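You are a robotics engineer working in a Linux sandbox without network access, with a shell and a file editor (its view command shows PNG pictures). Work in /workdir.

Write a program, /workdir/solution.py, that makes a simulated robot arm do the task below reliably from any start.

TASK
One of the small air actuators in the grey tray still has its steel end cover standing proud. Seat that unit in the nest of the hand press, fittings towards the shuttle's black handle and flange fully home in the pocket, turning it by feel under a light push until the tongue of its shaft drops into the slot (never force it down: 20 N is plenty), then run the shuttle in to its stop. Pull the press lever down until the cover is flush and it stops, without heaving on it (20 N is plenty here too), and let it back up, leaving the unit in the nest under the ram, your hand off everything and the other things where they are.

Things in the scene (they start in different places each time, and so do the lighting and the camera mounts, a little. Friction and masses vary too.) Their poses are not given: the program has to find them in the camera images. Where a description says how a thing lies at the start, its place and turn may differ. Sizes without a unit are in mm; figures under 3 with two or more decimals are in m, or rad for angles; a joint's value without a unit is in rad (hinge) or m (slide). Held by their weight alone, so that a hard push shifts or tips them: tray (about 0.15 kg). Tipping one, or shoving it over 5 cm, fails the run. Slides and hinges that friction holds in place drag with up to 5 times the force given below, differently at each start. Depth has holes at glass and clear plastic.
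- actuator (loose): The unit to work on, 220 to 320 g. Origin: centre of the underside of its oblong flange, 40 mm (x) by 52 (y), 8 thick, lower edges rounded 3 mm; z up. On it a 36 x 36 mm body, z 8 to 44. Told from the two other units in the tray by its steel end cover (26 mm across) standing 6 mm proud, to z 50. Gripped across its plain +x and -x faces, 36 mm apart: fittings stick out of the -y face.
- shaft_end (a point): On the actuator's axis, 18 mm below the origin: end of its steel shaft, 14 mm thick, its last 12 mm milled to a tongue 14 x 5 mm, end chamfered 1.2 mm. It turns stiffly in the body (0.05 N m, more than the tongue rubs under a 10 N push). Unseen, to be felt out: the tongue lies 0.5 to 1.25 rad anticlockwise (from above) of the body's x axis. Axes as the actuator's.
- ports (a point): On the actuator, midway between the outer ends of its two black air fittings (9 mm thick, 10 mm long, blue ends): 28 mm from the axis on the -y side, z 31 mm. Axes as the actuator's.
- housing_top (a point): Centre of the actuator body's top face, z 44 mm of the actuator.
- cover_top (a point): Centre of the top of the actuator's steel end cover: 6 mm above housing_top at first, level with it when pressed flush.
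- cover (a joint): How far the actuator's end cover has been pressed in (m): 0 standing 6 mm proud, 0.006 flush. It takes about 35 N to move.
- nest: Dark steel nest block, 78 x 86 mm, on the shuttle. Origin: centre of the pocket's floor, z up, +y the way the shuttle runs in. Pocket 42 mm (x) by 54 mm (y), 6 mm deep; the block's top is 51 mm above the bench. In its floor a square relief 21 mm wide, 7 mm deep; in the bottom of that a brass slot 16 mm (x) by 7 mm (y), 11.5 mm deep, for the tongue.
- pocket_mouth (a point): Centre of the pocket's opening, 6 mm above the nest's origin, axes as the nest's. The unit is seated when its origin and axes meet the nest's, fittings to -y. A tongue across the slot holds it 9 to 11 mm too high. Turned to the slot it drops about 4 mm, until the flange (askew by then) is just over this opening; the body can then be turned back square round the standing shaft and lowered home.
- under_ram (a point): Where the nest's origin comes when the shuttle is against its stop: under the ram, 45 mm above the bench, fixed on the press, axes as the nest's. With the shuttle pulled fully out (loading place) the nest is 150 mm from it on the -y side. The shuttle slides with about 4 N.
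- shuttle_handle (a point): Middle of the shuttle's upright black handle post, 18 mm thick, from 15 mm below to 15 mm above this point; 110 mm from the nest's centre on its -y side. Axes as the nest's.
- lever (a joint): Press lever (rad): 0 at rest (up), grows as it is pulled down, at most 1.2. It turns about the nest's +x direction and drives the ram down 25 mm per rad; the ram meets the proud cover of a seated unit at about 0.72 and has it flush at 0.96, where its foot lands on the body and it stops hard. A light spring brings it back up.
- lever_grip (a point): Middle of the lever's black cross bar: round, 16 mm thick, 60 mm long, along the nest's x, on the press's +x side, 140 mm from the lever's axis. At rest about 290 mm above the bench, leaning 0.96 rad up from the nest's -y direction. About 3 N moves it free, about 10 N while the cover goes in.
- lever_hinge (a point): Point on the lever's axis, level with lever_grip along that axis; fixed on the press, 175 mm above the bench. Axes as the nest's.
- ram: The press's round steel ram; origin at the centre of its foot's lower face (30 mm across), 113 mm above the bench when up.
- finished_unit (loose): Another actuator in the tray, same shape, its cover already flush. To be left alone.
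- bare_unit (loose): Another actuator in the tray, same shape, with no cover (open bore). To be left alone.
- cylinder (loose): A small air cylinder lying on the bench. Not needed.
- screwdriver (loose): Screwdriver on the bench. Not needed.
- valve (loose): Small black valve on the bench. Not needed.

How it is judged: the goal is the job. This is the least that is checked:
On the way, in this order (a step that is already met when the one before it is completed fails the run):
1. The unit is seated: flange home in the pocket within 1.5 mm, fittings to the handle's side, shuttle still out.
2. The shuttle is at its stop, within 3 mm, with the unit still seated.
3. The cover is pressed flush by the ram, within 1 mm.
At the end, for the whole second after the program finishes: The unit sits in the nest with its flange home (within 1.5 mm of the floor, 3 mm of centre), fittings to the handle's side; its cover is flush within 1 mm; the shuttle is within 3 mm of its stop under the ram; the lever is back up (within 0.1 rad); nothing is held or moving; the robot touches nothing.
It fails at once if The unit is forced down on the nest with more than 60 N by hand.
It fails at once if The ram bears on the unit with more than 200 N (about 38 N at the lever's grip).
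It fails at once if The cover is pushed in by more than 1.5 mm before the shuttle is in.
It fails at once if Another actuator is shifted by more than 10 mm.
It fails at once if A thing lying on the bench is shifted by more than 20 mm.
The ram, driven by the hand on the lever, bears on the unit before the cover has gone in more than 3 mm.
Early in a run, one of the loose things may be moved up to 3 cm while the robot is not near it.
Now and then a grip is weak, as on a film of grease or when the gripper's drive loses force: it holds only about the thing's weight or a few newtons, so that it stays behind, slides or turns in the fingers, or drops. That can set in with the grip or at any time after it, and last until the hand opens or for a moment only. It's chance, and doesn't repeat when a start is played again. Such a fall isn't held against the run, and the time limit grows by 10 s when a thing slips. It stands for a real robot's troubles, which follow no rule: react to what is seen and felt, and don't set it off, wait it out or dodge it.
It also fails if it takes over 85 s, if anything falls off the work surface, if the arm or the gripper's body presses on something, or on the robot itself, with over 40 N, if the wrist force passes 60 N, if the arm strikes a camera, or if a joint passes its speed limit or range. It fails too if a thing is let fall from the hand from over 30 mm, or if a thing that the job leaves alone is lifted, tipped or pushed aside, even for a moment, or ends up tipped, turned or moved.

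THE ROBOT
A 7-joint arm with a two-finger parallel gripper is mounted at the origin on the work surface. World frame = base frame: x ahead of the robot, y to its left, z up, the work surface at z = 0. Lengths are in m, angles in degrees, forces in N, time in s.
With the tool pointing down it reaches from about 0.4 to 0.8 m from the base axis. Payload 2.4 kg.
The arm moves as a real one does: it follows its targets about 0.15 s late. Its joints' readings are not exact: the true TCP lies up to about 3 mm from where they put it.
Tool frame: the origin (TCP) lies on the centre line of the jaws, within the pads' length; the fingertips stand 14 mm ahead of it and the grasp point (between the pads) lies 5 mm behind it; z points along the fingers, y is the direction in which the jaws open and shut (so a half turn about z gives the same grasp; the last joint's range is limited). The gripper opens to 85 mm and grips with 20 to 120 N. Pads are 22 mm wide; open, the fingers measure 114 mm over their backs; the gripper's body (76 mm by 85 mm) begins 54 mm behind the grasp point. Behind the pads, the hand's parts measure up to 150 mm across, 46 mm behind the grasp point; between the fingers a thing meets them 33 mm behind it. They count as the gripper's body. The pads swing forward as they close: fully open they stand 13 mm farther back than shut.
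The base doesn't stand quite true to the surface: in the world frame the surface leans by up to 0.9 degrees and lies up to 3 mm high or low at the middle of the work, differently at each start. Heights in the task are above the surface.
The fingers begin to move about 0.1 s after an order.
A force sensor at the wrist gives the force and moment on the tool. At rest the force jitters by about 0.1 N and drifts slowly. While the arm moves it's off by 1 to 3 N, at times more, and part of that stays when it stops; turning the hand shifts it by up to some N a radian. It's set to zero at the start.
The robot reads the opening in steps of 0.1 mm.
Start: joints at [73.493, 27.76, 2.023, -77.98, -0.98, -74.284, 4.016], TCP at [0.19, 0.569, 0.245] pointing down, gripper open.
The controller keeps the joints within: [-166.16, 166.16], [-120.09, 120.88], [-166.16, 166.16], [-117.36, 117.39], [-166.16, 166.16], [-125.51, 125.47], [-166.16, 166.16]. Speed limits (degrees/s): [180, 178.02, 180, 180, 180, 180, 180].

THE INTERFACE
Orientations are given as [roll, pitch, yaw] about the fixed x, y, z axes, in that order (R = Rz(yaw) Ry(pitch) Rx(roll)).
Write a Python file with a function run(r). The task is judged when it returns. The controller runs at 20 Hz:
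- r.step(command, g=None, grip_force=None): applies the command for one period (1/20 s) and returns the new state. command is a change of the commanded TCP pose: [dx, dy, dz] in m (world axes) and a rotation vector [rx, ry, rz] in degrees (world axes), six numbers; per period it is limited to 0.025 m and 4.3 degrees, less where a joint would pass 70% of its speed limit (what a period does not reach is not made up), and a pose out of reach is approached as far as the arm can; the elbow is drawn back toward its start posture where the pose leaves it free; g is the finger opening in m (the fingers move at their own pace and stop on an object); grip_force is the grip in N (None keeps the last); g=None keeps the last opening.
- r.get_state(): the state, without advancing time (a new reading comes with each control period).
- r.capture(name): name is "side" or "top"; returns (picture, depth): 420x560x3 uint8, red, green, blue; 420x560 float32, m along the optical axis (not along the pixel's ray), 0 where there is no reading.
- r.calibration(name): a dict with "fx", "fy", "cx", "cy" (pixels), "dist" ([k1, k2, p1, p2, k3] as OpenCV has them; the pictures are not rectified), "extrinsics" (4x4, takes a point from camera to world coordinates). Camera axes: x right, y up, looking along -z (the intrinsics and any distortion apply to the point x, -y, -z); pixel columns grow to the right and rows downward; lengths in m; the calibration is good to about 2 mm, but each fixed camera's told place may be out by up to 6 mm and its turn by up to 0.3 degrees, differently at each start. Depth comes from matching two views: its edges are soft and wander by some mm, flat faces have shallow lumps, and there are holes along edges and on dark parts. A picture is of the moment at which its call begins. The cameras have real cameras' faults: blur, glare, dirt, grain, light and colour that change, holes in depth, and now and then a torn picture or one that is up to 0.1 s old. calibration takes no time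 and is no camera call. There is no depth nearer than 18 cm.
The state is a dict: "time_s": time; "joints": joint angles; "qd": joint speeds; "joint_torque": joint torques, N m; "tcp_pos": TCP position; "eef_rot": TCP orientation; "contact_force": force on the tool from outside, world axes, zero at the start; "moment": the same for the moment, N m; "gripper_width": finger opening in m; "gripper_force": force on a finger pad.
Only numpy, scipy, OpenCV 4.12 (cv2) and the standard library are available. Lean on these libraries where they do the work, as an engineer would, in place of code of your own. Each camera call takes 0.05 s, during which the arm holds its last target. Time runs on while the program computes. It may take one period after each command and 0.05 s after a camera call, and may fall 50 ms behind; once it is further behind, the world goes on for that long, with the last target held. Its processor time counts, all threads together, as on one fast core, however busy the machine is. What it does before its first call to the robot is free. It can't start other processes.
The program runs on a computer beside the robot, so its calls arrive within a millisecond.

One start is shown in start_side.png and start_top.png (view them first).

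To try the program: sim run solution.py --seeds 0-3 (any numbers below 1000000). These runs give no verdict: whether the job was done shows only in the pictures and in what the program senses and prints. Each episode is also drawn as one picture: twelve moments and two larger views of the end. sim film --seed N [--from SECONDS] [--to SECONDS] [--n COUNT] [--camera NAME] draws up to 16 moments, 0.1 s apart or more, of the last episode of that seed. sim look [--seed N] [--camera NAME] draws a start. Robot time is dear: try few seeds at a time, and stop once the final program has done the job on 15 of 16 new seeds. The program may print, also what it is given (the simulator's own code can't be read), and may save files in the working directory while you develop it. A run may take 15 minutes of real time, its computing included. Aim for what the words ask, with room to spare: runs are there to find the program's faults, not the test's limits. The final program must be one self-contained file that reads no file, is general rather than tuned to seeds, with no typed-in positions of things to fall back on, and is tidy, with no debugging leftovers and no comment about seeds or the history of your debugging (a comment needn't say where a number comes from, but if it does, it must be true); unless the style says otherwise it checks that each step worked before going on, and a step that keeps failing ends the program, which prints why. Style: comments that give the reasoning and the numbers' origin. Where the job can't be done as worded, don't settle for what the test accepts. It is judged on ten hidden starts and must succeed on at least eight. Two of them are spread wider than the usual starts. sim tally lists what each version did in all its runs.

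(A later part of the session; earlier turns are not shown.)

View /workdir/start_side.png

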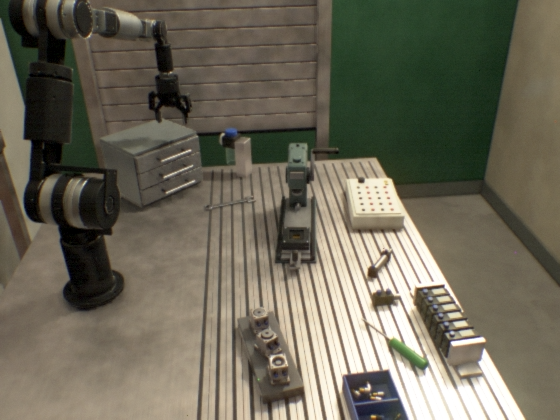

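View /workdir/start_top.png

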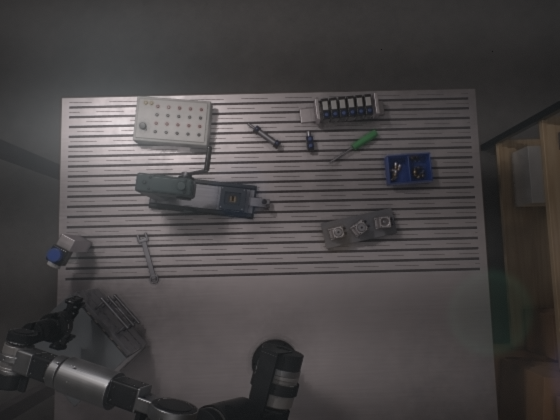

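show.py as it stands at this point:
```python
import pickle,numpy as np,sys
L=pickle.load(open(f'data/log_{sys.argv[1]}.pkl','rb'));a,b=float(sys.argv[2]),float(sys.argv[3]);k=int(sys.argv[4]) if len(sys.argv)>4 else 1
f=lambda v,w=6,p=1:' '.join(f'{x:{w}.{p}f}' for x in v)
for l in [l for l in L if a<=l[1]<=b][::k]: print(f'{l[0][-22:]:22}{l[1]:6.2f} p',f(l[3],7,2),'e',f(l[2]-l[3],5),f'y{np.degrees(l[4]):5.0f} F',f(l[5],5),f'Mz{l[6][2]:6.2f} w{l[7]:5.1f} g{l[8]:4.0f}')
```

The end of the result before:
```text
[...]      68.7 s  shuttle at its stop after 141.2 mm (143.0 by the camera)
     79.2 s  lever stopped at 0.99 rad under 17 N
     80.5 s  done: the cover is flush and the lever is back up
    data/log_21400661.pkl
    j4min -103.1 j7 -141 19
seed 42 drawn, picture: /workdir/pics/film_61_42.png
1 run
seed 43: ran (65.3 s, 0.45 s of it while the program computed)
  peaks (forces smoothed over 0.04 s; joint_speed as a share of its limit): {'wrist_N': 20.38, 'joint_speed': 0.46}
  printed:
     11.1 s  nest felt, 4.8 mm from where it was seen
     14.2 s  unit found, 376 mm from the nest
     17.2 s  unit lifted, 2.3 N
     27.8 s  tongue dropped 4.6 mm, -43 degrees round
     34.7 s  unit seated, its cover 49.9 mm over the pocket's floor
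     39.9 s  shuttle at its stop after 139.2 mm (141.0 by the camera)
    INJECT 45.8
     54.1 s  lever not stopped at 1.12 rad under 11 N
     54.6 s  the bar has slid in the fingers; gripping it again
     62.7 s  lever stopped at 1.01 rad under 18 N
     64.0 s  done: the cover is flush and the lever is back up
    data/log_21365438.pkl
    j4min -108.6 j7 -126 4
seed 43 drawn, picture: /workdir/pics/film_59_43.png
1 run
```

```bash
cd /workdir; python3 show.py 21368033 21.3 29 2; python3 show.py 21368033 33 38.5 4; echo 42; python3 show.py 21400661 20 33.2 4
```

```text
seat/find_relief/touch 21.32 p    9.09    5.67   41.19 e   0.1   1.0  -0.0 y   90 F   0.0  -0.1   0.0 Mz -0.02 w 35.1 g  71
seat/find_relief/touch 21.43 p    9.25    6.57   41.61 e  -0.1   1.1  -0.5 y   90 F   0.1   0.0   0.1 Mz -0.01 w 35.1 g  71
seat/find_relief/touch 21.52 p    9.43    7.67   42.07 e  -0.3   1.0  -0.9 y   90 F   0.0   0.0   0.2 Mz -0.02 w 35.1 g  71
seat/find_relief/touch 21.62 p    9.53    8.73   42.30 e  -0.4   0.9  -1.1 y   90 F   0.0  -0.0   0.2 Mz  0.00 w 35.1 g  71
seat/find_relief/touch 21.73 p    9.52    9.69   42.14 e  -0.3   0.9  -1.0 y   90 F  -0.0  -0.0   2.4 Mz  0.01 w 36.9 g   0
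/stand_and_regrip/wait 21.82 p    9.65   10.60   42.07 e  -0.5   0.0  -0.9 y   90 F   0.0  -0.0   2.5 Mz  0.02 w 37.0 g   0
/stand_and_regrip/wait 21.93 p    9.61   10.87   42.13 e  -0.4  -0.2  -1.0 y   90 F  -1.0  -0.3   8.5 Mz  0.00 w 35.1 g  70
_regrip/regrip/fingers 22.02 p    9.63   10.88   42.16 e   0.0   0.0   0.0 y   90 F  -0.5  -0.4   7.8 Mz  0.00 w 35.1 g  69
_regrip/regrip/fingers 22.12 p    9.62   11.11   42.13 e   0.0  -0.2   0.1 y   90 F   0.1  -0.1   2.9 Mz  0.01 w 39.5 g   0
_regrip/regrip/fingers 22.23 p    9.58   11.27   42.21 e   0.1  -0.4  -0.0 y   90 F   0.1   0.0   2.7 Mz -0.00 w 40.0 g   0
regrip/grip/fingers    22.32 p    9.70   11.28   42.34 e  -0.1  -0.4  -0.2 y   90 F   0.0  -0.1   2.7 Mz -0.01 w 40.0 g   0
regrip/grip/fingers    22.43 p    9.73   11.28   42.52 e  -0.1  -0.4  -0.3 y   90 F  -0.8  -0.0   9.2 Mz -0.01 w 34.6 g  63
regrip/grip/fingers    22.52 p    9.86   11.27   42.69 e  -0.2  -0.4  -0.2 y   90 F   0.1   0.0   3.3 Mz  0.02 w 34.6 g  70
seat/find_relief/move  22.62 p    9.83   11.26   42.76 e  -0.2  -0.4   1.3 y   90 F   0.5   0.0   2.3 Mz -0.00 w 34.6 g  70
seat/find_relief/move  22.73 p    9.23   11.16   43.19 e   0.4  -0.3   6.8 y   90 F   0.1   0.4  -0.2 Mz  0.01 w 34.6 g  70
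seat/find_relief/move  22.82 p    8.73   10.92   46.55 e   0.8  -1.5   5.0 y   90 F  -0.0   0.1   0.0 Mz  0.00 w 34.6 g  70
seat/find_relief/move  22.93 p    9.56   10.54   50.38 e  -0.4  -5.4   1.2 y   90 F   0.2   0.3   0.3 Mz -0.01 w 34.6 g  70
eat/find_relief/settle 23.02 p   10.29    8.54   52.23 e  -1.1  -3.4  -0.7 y   90 F   0.1   0.0   0.5 Mz  0.01 w 34.6 g  70
eat/find_relief/settle 23.12 p   10.01    6.78   52.32 e  -0.8  -1.6  -0.8 y   90 F   0.0  -0.1   0.3 Mz  0.00 w 34.6 g  70
eat/find_relief/settle 23.23 p    9.53    6.15   52.06 e  -0.3  -1.0  -0.5 y   90 F   0.1   0.0   0.2 Mz  0.01 w 34.6 g  70
seat/find_relief/tare  23.32 p    9.46    5.82   52.03 e  -0.3  -0.7  -0.5 y   90 F  -0.1   0.1   0.3 Mz -0.01 w 34.6 g  70
seat/find_relief/tare  23.43 p    9.50    5.47   52.06 e  -0.3  -0.3  -0.5 y   90 F   0.1   0.1   0.3 Mz -0.01 w 34.6 g  70
seat/find_relief/touch 23.52 p    9.53    5.14   52.08 e  -0.4  -0.0  -1.6 y   90 F  -0.0   0.1  -0.1 Mz  0.00 w 34.6 g  70
seat/find_relief/touch 23.62 p    9.39    4.80   51.97 e  -0.2   0.3  -2.4 y   90 F  -0.0  -0.0   0.4 Mz  0.00 w 34.6 g  70
seat/find_relief/touch 23.73 p    9.42    4.78   51.02 e  -0.2   0.3  -2.5 y   90 F   0.0   0.0  -0.1 Mz  0.01 w 34.6 g  70
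seat/find_relief/touch 23.82 p    9.35    5.00   49.71 e  -0.2   0.1  -2.2 y   90 F  -0.0   0.0   0.1 Mz -0.01 w 34.6 g  70
seat/find_relief/touch 23.93 p    9.29    5.20   48.47 e  -0.1  -0.1  -1.9 y   90 F  -0.0  -0.0  -0.2 Mz  0.01 w 34.6 g  70
seat/find_relief/touch 24.02 p    9.26    5.33   47.36 e  -0.1  -0.2  -1.8 y   90 F   0.1   0.0  -0.1 Mz -0.00 w 34.6 g  70
seat/find_relief/touch 24.12 p    9.30    5.48   46.49 e  -0.1  -0.4  -2.0 y   90 F  -1.2   0.1   7.8 Mz -0.04 w 34.6 g  71
seat/find_relief/touch 24.23 p    9.29    5.58   46.39 e  -0.1  -0.5   1.1 y   90 F  -1.7  -0.5  10.9 Mz -0.03 w 34.6 g  71
seat/find_relief/touch 24.32 p    9.24    5.47   46.53 e  -0.1  -0.3   1.3 y   90 F  -0.1  -0.2   5.8 Mz  0.01 w 34.6 g  70
seat/find_relief/move  24.43 p    8.85    5.24   46.65 e   0.3  -0.1   2.5 y   90 F   0.4  -0.1   1.3 Mz  0.02 w 34.6 g  70
seat/find_relief/move  24.52 p    7.92    4.94   47.41 e   1.3   0.2   4.1 y   90 F  -0.1  -0.1  -0.2 Mz  0.01 w 34.6 g  70
seat/find_relief/move  24.62 p    8.50    5.29   49.84 e   0.7   3.6   1.7 y   90 F   0.1  -0.1  -0.3 Mz -0.00 w 34.6 g  70
eat/find_relief/settle 24.73 p    9.14    7.46   51.37 e   0.0   2.7   0.2 y   90 F   0.1  -0.1  -0.1 Mz  0.01 w 34.6 g  70
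eat/find_relief/settle 24.82 p    9.40    9.54   52.09 e  -0.2   0.6  -0.6 y   90 F   0.1   0.1  -0.6 Mz  0.01 w 34.6 g  70
eat/find_relief/settle 24.93 p    9.34   10.26   52.27 e  -0.2  -0.1  -0.7 y   90 F   0.0  -0.0  -0.4 Mz  0.01 w 34.6 g  70
seat/find_relief/tare  25.02 p    9.33   10.50   52.34 e  -0.2  -0.4  -0.8 y   90 F   0.0   0.1  -0.5 Mz  0.00 w 34.6 g  70
seat/find_relief/tare  25.12 p    9.39   10.67   52.40 e  -0.2  -0.5  -0.9 y   90 F  -0.0  -0.0  -0.4 Mz -0.00 w 34.6 g  70
seat/find_relief/touch 25.23 p    9.27   10.86   52.14 e  -0.1  -0.7  -1.6 y   90 F  -0.1  -0.0   0.3 Mz  0.00 w 34.6 g  70
seat/find_relief/touch 25.32 p    9.08   10.52   51.50 e   0.1  -0.4  -2.0 y   90 F   0.1  -0.0   0.4 Mz -0.00 w 34.6 g  70
seat/find_relief/touch 25.43 p    9.47   10.58   50.63 e  -0.3  -0.4  -2.1 y   90 F  -0.1   0.0   0.2 Mz  0.03 w 34.6 g  70
seat/find_relief/touch 25.52 p    9.90   10.77   49.77 e  -0.7  -0.6  -2.2 y   90 F   0.0   0.0   0.2 Mz  0.01 w 34.6 g  70
seat/find_relief/touch 25.62 p   10.05   10.82   48.79 e  -0.9  -0.7  -2.3 y   90 F   0.1  -0.0   0.4 Mz  0.00 w 34.6 g  70
seat/find_relief/touch 25.73 p    9.66   10.65   47.55 e  -0.5  -0.5  -2.0 y   90 F  -0.0   0.0   0.3 Mz -0.01 w 34.6 g  70
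seat/find_relief/touch 25.82 p    9.48   10.56   46.42 e  -0.3  -0.4  -1.9 y   90 F  -0.0  -0.0   0.1 Mz  0.00 w 34.6 g  70
seat/find_relief/touch 25.93 p    9.41   10.53   45.37 e  -0.2  -0.4  -1.8 y   90 F  -0.0  -0.1   0.3 Mz -0.01 w 34.6 g  70
seat/find_relief/touch 26.02 p    9.42   10.68   44.37 e  -0.2  -0.6  -1.8 y   90 F   0.0   0.7   0.6 Mz  0.00 w 34.6 g  70
seat/find_relief/touch 26.12 p    9.46   10.96   43.42 e  -0.3  -0.8  -1.9 y   90 F  -0.0   1.3   1.4 Mz -0.00 w 34.6 g  70
seat/find_relief/touch 26.23 p    9.52   11.17   42.65 e  -0.3  -1.0   1.3 y   90 F  -0.8   1.8   7.2 Mz  0.00 w 34.6 g  70
seat/find_relief/touch 26.32 p    9.52   11.13   42.67 e  -0.3  -1.0   1.3 y   90 F  -0.1   2.6   5.1 Mz  0.02 w 34.6 g  70
seat/find_relief/move  26.43 p    9.24   11.00   42.95 e  -0.1  -0.9   2.0 y   90 F   1.0   3.6   1.9 Mz  0.02 w 34.6 g  70
seat/find_relief/wait  26.52 p    8.46   10.77   43.62 e   0.7  -0.6   1.8 y   90 F   0.4   3.9   1.0 Mz  0.04 w 34.6 g  70
seat/find_relief/wait  26.62 p    8.30   10.50   44.55 e   0.9  -0.4   0.9 y   90 F  -0.1   3.4   0.8 Mz  0.02 w 34.6 g  70
seat/find_relief/touch 26.73 p    8.55   10.23   45.14 e   0.6   0.9   0.3 y   90 F  -0.1   2.0   1.3 Mz  0.01 w 34.6 g  70
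seat/find_relief/touch 26.82 p    8.71   10.32   45.42 e   0.5   1.8   0.0 y   90 F   0.0  -0.1   0.4 Mz -0.00 w 34.6 g  70
seat/find_relief/touch 26.93 p    8.98   11.11   45.75 e   0.2   2.0  -0.3 y   90 F  -0.0  -0.3   0.3 Mz -0.00 w 34.6 g  70
seat/find_relief/touch 27.02 p    9.09   11.98   46.11 e   0.1  -1.4  -0.7 y   90 F  -0.2  -2.7   1.8 Mz -0.02 w 34.6 g  70
seat/find_relief/touch 27.12 p    9.15   12.01   46.18 e   0.0  -1.5  -0.7 y   90 F  -0.3  -2.0   2.0 Mz  0.00 w 34.6 g  70
seat/find_relief/touch 27.23 p    9.25   11.73   46.19 e  -0.1  -2.5  -0.7 y   90 F  -0.1  -0.9   1.0 Mz -0.01 w 34.6 g  70
seat/find_relief/touch 27.32 p    9.80   11.15   46.16 e  -0.6  -2.9  -0.7 y   90 F   0.2   0.0   0.4 Mz  0.01 w 34.6 g  70
seat/find_relief/touch 27.43 p    9.61    9.80   45.79 e  -0.4  -2.5  -0.3 y   90 F   0.0   0.5   0.6 Mz -0.00 w 34.6 g  70
seat/find_relief/touch 27.52 p    9.64    9.42   45.90 e  -0.5   1.2  -0.5 y   90 F  -0.1   3.0   2.7 Mz -0.01 w 34.6 g  70
seat/find_relief/touch 27.62 p    9.61    9.48   45.98 e  -0.4   1.1  -0.5 y   90 F   0.4   0.7   2.0 Mz  0.00 w 34.6 g  70
seat/find_relief/move  27.73 p    9.44    9.78   45.97 e  -0.3   0.9  -0.5 y   90 F   0.0  -0.1   0.3 Mz  0.02 w 34.6 g  70
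seat/lower_home/rest   27.82 p    9.22    9.94   45.99 e  -0.0   0.8  -1.1 y   90 F  -0.0  -0.0   0.5 Mz  0.00 w 34.6 g  70
seat/lower_home/rest   27.93 p    9.00   10.21   45.62 e   0.2   0.5  -1.2 y   90 F   0.0  -0.1   0.3 Mz  0.01 w 34.6 g  70
seat/lower_home/rest   28.02 p    8.72   10.42   45.00 e   0.5   0.3  -1.1 y   90 F   0.2   0.6   0.9 Mz  0.00 w 34.6 g  70
seat/lower_home/rest   28.12 p    8.78   10.71   44.43 e   0.4   0.0  -1.0 y   90 F  -0.1   0.3   0.4 Mz  0.00 w 34.6 g  70
seat/lower_home/rest   28.23 p    8.98   10.90   43.91 e   0.2  -0.2  -1.0 y   90 F   0.1   0.3   0.5 Mz  0.01 w 34.6 g  70
seat/lower_home/rest   28.32 p    9.20   11.05   43.46 e  -0.0  -0.3  -1.1 y   90 F  -0.1   0.2   0.6 Mz  0.01 w 34.6 g  70
seat/lower_home/rest   28.43 p    9.45   11.13   43.06 e  -0.3  -0.4  -1.2 y   90 F  -0.3   0.9   1.1 Mz -0.02 w 34.6 g  70
seat/lower_home/rest   28.52 p    9.63   11.21   42.78 e  -0.5  -0.5  -1.4 y   90 F  -0.8   0.9   4.2 Mz -0.02 w 34.6 g  70
seat/lower_home/rest   28.62 p    9.76   11.25   42.60 e  -0.6  -0.5  -1.4 y   90 F  -1.6   0.9   7.1 Mz -0.01 w 34.6 g  70
seat/lower_home/rest   28.73 p    9.86   11.28   42.47 e  -0.7  -0.6  -1.4 y   90 F  -1.9   0.7   9.5 Mz -0.03 w 34.6 g  71
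seat/lower_home/rest   28.82 p    9.88   11.29   42.44 e  -0.8  -0.6  -1.3 y   90 F  -2.2   0.5   9.7 Mz -0.03 w 34.6 g  71
lower_home/stop/wait   28.93 p    9.87   11.30   42.44 e   0.0  -0.0  -0.0 y   90 F  -1.8   0.4   9.5 Mz -0.02 w 34.6 g  71
a>/take_from_nest/move 33.02 p    9.61    5.73   67.80 e  -0.4  -0.6  -8.7 y   90 F  -0.0  -0.0   0.1 Mz  0.00 w 70.0 g   0
a>/take_from_nest/move 33.23 p    9.23    5.92   56.10 e  -0.0  -0.8  -8.2 y   90 F   0.0  -0.1  -0.2 Mz -0.01 w 70.0 g   0
a>/take_from_nest/move 33.42 p    9.18    5.60   45.14 e   0.0  -0.5  -5.7 y   90 F   0.0   0.0   0.1 Mz -0.01 w 70.0 g   0
/take_from_nest/settle 33.62 p    9.14    5.41   39.09 e   0.0  -0.3  -1.1 y   90 F   0.1  -0.1   0.1 Mz  0.02 w 70.0 g   0
from_nest/grip/fingers 33.83 p    9.40    5.53   38.57 e  -0.2  -0.4  -0.6 y   90 F   0.0  -0.1  -0.1 Mz -0.00 w 70.0 g   0
from_nest/grip/fingers 34.02 p    9.50    5.58   38.57 e  -0.3  -0.5  -0.6 y   90 F   0.4   0.1   0.5 Mz  0.01 w 41.9 g   0
seat/find_relief/move  34.23 p    9.61    5.64   38.61 e  -0.4  -0.5   1.0 y   90 F   0.7   0.1   6.0 Mz -0.02 w 34.9 g  71
seat/find_relief/move  34.42 p    7.84    5.16   41.31 e   1.3  -0.0   8.9 y   90 F  -0.1   0.1  -2.6 Mz -0.00 w 34.9 g  70
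eat/find_relief/settle 34.62 p    8.95    5.95   50.48 e   0.2  -0.8   1.1 y   90 F  -0.0   0.2  -2.0 Mz  0.00 w 34.9 g  70
seat/find_relief/tare  34.83 p    8.96    5.45   51.50 e   0.2  -0.3   0.0 y   90 F   0.0   0.1  -2.6 Mz -0.01 w 34.9 g  70
seat/find_relief/touch 35.02 p    9.11    5.51   51.66 e   0.1  -0.4  -1.1 y   90 F  -0.1  -0.0  -0.0 Mz  0.01 w 34.9 g  70
seat/find_relief/touch 35.23 p    9.73    5.74   51.43 e  -0.5  -0.6  -2.9 y   90 F  -0.0  -0.1   0.1 Mz -0.01 w 34.9 g  70
seat/find_relief/touch 35.42 p   10.11    5.81   49.16 e  -0.9  -0.7  -2.6 y   90 F  -0.1  -0.1  -0.1 Mz  0.00 w 34.9 g  70
seat/find_relief/touch 35.62 p    9.51    5.48   46.52 e  -0.3  -0.3  -2.0 y   90 F  -0.0  -0.1   0.1 Mz  0.01 w 34.9 g  70
seat/find_relief/touch 35.83 p    9.42    5.36   44.41 e  -0.2  -0.2  -1.9 y   90 F  -0.1  -0.0   0.6 Mz  0.01 w 34.9 g  70
seat/find_relief/touch 36.02 p    9.33    5.39   42.37 e  -0.2  -0.3  -1.8 y   90 F  -0.1  -0.1   0.0 Mz  0.00 w 34.9 g  70
seat/find_relief/touch 36.23 p    9.26    5.43   40.35 e  -0.1  -0.3  -1.8 y   90 F  -0.1  -0.1   0.3 Mz -0.01 w 34.9 g  70
seat/find_relief/touch 36.42 p    9.52    5.57   38.72 e  -0.3  -0.4   1.3 y   90 F  -1.2   0.7   7.5 Mz -0.01 w 34.9 g  71
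seat/find_relief/move  36.62 p    9.25    5.48   39.02 e  -0.1  -0.3   2.0 y   90 F   0.5   1.7   1.2 Mz  0.00 w 34.9 g  70
seat/find_relief/wait  36.83 p    8.25    5.20   40.50 e   0.9  -0.1   1.0 y   90 F   0.6   0.0   0.3 Mz  0.00 w 34.9 g  70
seat/find_relief/touch 37.02 p    8.82    5.47   41.39 e   0.4   1.7   0.1 y   90 F  -0.1  -0.1   0.2 Mz  0.00 w 34.9 g  70
seat/find_relief/touch 37.23 p    9.26    5.85   41.78 e  -0.1  -1.2  -0.3 y   90 F  -0.0  -0.9  -0.2 Mz -0.01 w 34.9 g  70
seat/find_relief/touch 37.42 p    9.66    5.23   42.28 e  -0.5  -2.9  -0.8 y   90 F  -0.0  -0.0  -0.0 Mz  0.01 w 34.9 g  70
seat/find_relief/touch 37.62 p    9.55    3.49   42.14 e  -0.4   1.3  -0.6 y   90 F  -0.3   2.4   2.9 Mz  0.02 w 34.9 g  70
seat/find_relief/move  37.83 p    9.32    4.14   42.17 e  -0.1   0.5  -0.7 y   90 F  -0.1  -0.1   0.1 Mz -0.01 w 34.9 g  70
seat/lower_home/rest   38.02 p    9.04    4.33   41.67 e   0.1   0.3  -1.2 y   90 F   0.0   0.2   0.9 Mz -0.00 w 34.9 g  70
seat/lower_home/rest   38.23 p    9.13    4.88   40.66 e   0.1  -0.2  -1.1 y   90 F  -0.1   1.8   1.6 Mz  0.00 w 34.9 g  70
seat/lower_home/rest   38.42 p    9.42    5.20   39.78 e  -0.2  -0.5  -1.1 y   90 F  -0.2   2.2   1.4 Mz -0.04 w 34.9 g  70
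42
stand_and_regrip/touch 20.04 p   -3.42    0.17   52.89 e   0.9   0.7  -0.8 y   90 F   0.0   0.1   0.3 Mz -0.01 w 34.5 g  55
stand_and_regrip/touch 20.24 p   -3.43    0.17   49.89 e   0.9   0.7  -0.8 y   90 F   0.0   0.0   0.2 Mz  0.00 w 34.5 g  55
stand_and_regrip/touch 20.44 p   -3.42    0.17   46.89 e   0.9   0.7  -0.8 y   90 F   0.1   0.1  -0.1 Mz -0.00 w 34.5 g  55
stand_and_regrip/touch 20.64 p   -3.42    0.17   43.89 e   0.9   0.7  -0.8 y   90 F   0.0   0.1  -0.1 Mz -0.01 w 34.5 g  55
stand_and_regrip/touch 20.84 p   -3.42    0.17   40.89 e   0.9   0.7  -0.8 y   90 F   0.1   0.2   0.3 Mz  0.01 w 34.5 g  55
stand_and_regrip/touch 21.04 p   -3.21    0.06   38.80 e   0.7   0.8   1.2 y   90 F  -2.3   0.7  14.6 Mz  0.01 w 34.5 g  55
stand_and_regrip/touch 21.24 p   -3.16    0.02   38.81 e   0.7   0.9   1.8 y   90 F  -0.7   0.8  12.3 Mz -0.01 w 34.5 g  55
stand_and_regrip/touch 21.44 p   -3.21    0.04   38.95 e   0.7   0.8   2.8 y   90 F   0.4   0.6   7.9 Mz -0.01 w 34.5 g  55
_regrip/regrip/fingers 21.64 p   -3.96   -0.06   39.22 e   0.6   0.1  -0.1 y   90 F   0.3   0.5   2.8 Mz -0.00 w 34.5 g 124
_regrip/regrip/fingers 21.84 p   -3.98   -0.52   38.62 e   0.6   0.5   0.5 y   90 F  -0.0   0.1   2.2 Mz  0.01 w 40.0 g   0
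regrip/grip/fingers    22.04 p   -3.75   -0.69   38.55 e   0.4   0.7   0.8 y   90 F   0.4   0.8  10.7 Mz  0.01 w 36.3 g  68
seat/find_relief/move  22.24 p   -3.77   -0.71   38.59 e   0.4   0.7   5.5 y   90 F   1.2   0.9   8.9 Mz  0.01 w 36.3 g  68
seat/find_relief/move  22.44 p   -5.84   -1.02   44.22 e   2.5   1.0   9.6 y   90 F   0.0   0.1  -0.4 Mz  0.01 w 36.3 g  68
eat/find_relief/settle 22.64 p   -3.78   -0.12   52.05 e   1.3   1.0   1.8 y   90 F  -0.0   0.2  -0.0 Mz -0.01 w 36.3 g  68
ind_relief/settle/move 22.84 p   -3.63    0.30   52.60 e   1.1   0.6   1.3 y   90 F  -0.1   0.2  -0.5 Mz -0.00 w 36.3 g  68
eat/find_relief/settle 23.04 p   -2.25    0.96   54.07 e  -0.2  -0.1  -0.2 y   90 F   0.1   0.2   0.0 Mz -0.02 w 36.3 g  68
seat/find_relief/tare  23.24 p   -2.36    1.10   54.13 e  -0.1  -0.2  -0.3 y   90 F  -0.0   0.2  -0.2 Mz -0.01 w 36.3 g  68
seat/find_relief/touch 23.44 p   -2.46    1.01   53.87 e  -0.0  -0.1  -2.0 y   90 F  -0.0  -0.0   0.0 Mz -0.00 w 36.3 g  68
seat/find_relief/touch 23.64 p   -1.63    1.01   52.04 e  -0.9  -0.1  -2.2 y   90 F   0.1  -0.0   0.3 Mz -0.01 w 36.3 g  68
seat/find_relief/touch 23.84 p   -1.78    0.92   49.76 e  -0.7  -0.0  -1.9 y   90 F   0.1   0.0   0.3 Mz -0.02 w 36.3 g  68
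seat/find_relief/touch 24.04 p   -2.09    0.77   47.52 e  -0.4   0.1  -1.7 y   90 F   0.1   0.1   0.4 Mz -0.01 w 36.3 g  68
seat/find_relief/touch 24.24 p   -2.16    0.69   45.47 e  -0.3   0.2  -1.6 y   90 F   0.1   0.1   0.1 Mz  0.02 w 36.3 g  68
seat/find_relief/touch 24.44 p   -2.22    0.75   43.43 e  -0.3   0.1  -1.6 y   90 F   0.1   0.1   0.1 Mz  0.00 w 36.3 g  68
seat/find_relief/touch 24.64 p   -2.26    0.83   41.41 e  -0.2   0.0  -1.5 y   90 F   0.1   0.1   0.3 Mz -0.00 w 36.3 g  68
seat/find_relief/touch 24.84 p   -2.27    0.86   39.40 e  -0.2   0.0  -1.5 y   90 F   0.0  -0.0   0.2 Mz  0.00 w 36.3 g  68
seat/find_relief/touch 25.04 p   -2.01    0.56   38.90 e  -0.5   0.3   1.2 y   90 F  -0.3  -0.3   6.7 Mz  0.01 w 36.3 g  69
seat/find_relief/move  25.24 p   -2.89    0.70   39.36 e   0.4   0.2   2.3 y   90 F   0.1  -0.1   0.1 Mz  0.02 w 36.3 g  69
seat/find_relief/touch 25.44 p   -3.33    0.92   40.72 e   0.8   0.5   1.0 y   90 F   0.0  -0.0  -0.0 Mz  0.00 w 36.3 g  69
seat/find_relief/touch 25.64 p   -2.69    2.03   41.49 e   0.2   1.3   0.2 y   90 F  -0.1  -1.6  -0.4 Mz -0.00 w 36.3 g  68
seat/find_relief/touch 25.84 p   -2.66    2.06   41.63 e   0.2  -1.8   0.1 y   90 F   0.0  -1.5  -0.1 Mz  0.01 w 36.3 g  68
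seat/find_relief/touch 26.04 p   -2.29    0.68   42.02 e  -0.2  -2.5  -0.3 y   90 F  -0.0  -0.2  -0.1 Mz  0.00 w 36.3 g  68
seat/find_relief/touch 26.24 p   -1.83   -1.93   42.27 e  -0.7  -1.8  -0.6 y   90 F   0.1  -0.0   0.1 Mz  0.03 w 36.3 g  68
seat/find_relief/touch 26.44 p   -1.84   -4.24   42.14 e  -0.7  -1.5  -0.4 y   90 F   0.1   0.0  -0.1 Mz  0.00 w 36.3 g  68
seat/find_relief/touch 26.64 p   -2.15   -6.36   41.92 e  -0.3  -1.4  -0.2 y   90 F   0.1   0.0   0.3 Mz  0.01 w 36.3 g  68
seat/find_relief/touch 26.84 p   -2.15   -7.06   41.89 e  -0.3   1.3  -0.2 y   90 F   0.1   1.6   0.2 Mz  0.01 w 36.3 g  68
seat/turn_in/move      27.04 p   -2.26   -5.55   41.87 e  -0.2   3.1  -2.0 y   90 F   0.0  -0.1   0.4 Mz  0.00 w 36.3 g  69
rn_in/turn_freely/wait 27.24 p   -2.40   -3.17   40.60 e  -0.1   0.7  -0.7 y   90 F  -0.0   0.0  -0.0 Mz  0.01 w 36.3 g  69
seat/turn_in/rest      27.44 p   -2.40   -2.96   39.96 e  -0.1   0.5  -0.8 y   90 F  -0.2  -0.1   1.3 Mz  0.01 w 36.3 g  69
seat/turn_in/rest      27.64 p   -2.24   -2.92   39.55 e  -0.3   0.5  -0.8 y   90 F  -0.9  -0.2   4.8 Mz  0.00 w 36.3 g  69
seat/turn_in/rest      27.84 p   -2.12   -2.89   39.35 e  -0.4   0.5  -0.6 y   90 F  -1.3  -0.4   7.0 Mz  0.00 w 36.3 g  69
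seat/turn_in           28.04 p   -2.12   -2.88   39.30 e  -0.4   0.4  -0.4 y   89 F  -1.3  -0.6   7.4 Mz  0.01 w 36.3 g  69
seat/turn_in           28.24 p   -2.34   -1.13   38.86 e  -0.4  -1.3   0.1 y   85 F   0.6   1.2   4.8 Mz  0.03 w 36.3 g  69
seat/turn_in           28.44 p   -2.07   -1.56   39.06 e  -0.9  -0.8  -0.2 y   81 F   1.0   1.3   5.4 Mz  0.02 w 36.3 g  69
seat/turn_in           28.64 p   -2.07   -1.77   39.07 e  -1.2  -0.6  -0.2 y   77 F   1.3   0.6   5.9 Mz  0.04 w 36.3 g  69
seat/turn_in           28.84 p   -2.13   -1.92   39.07 e  -1.3  -0.4  -0.3 y   73 F   1.3   0.2   5.7 Mz  0.01 w 36.3 g  69
seat/turn_in           29.04 p   -2.32   -2.00   39.07 e  -1.4  -0.2  -0.2 y   69 F   1.3  -0.2   5.8 Mz  0.02 w 36.3 g  69
seat/turn_in           29.24 p   -2.58   -2.04   39.06 e  -1.3  -0.1  -0.2 y   65 F   1.2  -0.3   6.1 Mz  0.02 w 36.3 g  69
seat/turn_in           29.44 p   -2.83   -2.06   39.05 e  -1.3   0.0  -0.2 y   61 F   1.1  -0.7   5.7 Mz  0.03 w 36.3 g  69
seat/turn_in           29.64 p   -3.07   -2.10   39.05 e  -1.2   0.2  -0.2 y   57 F   1.1  -0.9   6.1 Mz  0.03 w 36.3 g  69
seat/turn_in           29.84 p   -3.27   -2.08   39.05 e  -1.2   0.3  -0.2 y   53 F   0.8  -1.1   6.1 Mz  0.01 w 36.3 g  69
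seat/turn_in           30.04 p   -3.48   -2.00   39.05 e  -1.2   0.4  -0.2 y   49 F   0.8  -1.1   6.3 Mz  0.03 w 36.3 g  69
seat/turn_in           30.24 p   -3.70   -1.90   39.06 e  -1.1   0.4  -0.2 y   45 F   0.7  -1.2   5.8 Mz  0.03 w 36.3 g  69
seat/turn_in           30.44 p   -3.89   -1.80   39.06 e  -1.1   0.5  -0.2 y   41 F   0.6  -1.2   6.2 Mz  0.02 w 36.3 g  69
seat/turn_in           30.64 p   -4.07   -1.68   39.06 e  -1.1   0.6  -0.2 y   37 F   0.5  -1.3   6.5 Mz  0.01 w 36.3 g  69
seat/turn_in           30.84 p   -4.29   -1.53   39.07 e  -1.0   0.6  -0.2 y   33 F   0.2  -1.3   6.4 Mz  0.02 w 36.3 g  69
seat/turn_in           31.04 p   -4.50   -1.36   39.07 e  -0.9   0.6  -0.1 y   29 F   0.2  -1.2   6.5 Mz -0.01 w 36.3 g  69
seat/turn_in           31.24 p   -4.72   -1.22   39.06 e  -0.8   0.7  -0.1 y   25 F  -0.1  -1.4   5.7 Mz -0.01 w 36.3 g  69
seat/turn_in           31.44 p   -4.87   -1.13   39.07 e  -0.7   0.8  -0.1 y   21 F  -0.2  -1.6   6.3 Mz -0.00 w 36.3 g  69
seat/turn_in           31.64 p   -4.93   -1.00   39.10 e  -0.7   0.9  -0.1 y   17 F  -0.1  -1.9   6.3 Mz  0.02 w 36.3 g  69
seat/turn_in           31.84 p   -4.98   -0.86   39.14 e  -0.7   1.0  -0.1 y   13 F  -0.1  -2.1   6.0 Mz  0.02 w 36.3 g  69
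seat/turn_in           32.04 p   -5.09   -0.74   39.15 e  -0.7   1.1  -0.1 y    9 F  -0.2  -2.3   6.5 Mz -0.02 w 36.3 g  69
seat/turn_in           32.24 p   -5.20   -0.62   39.16 e  -0.6   1.1  -0.1 y    5 F  -0.2  -2.4   6.8 Mz -0.00 w 36.3 g  69
seat/turn_in           32.44 p   -5.30   -0.51   39.17 e  -0.5   1.2  -0.0 y    1 F  -0.4  -2.5   5.9 Mz  0.02 w 36.3 g  69
seat/turn_in           32.64 p   -5.36   -0.40   39.17 e  -0.4   1.2  -0.1 y   -3 F  -0.6  -2.4   5.8 Mz -0.01 w 36.3 g  69
seat/turn_in           32.84 p   -5.36   -0.31   39.18 e  -0.4   1.3  -0.1 y   -7 F  -0.6  -2.5   6.6 Mz  0.02 w 36.3 g  69
seat/turn_in           33.04 p   -5.37   -0.20   39.19 e  -0.4   1.3  -0.0 y  -11 F  -0.7  -2.5   6.0 Mz -0.02 w 36.3 g  69
```

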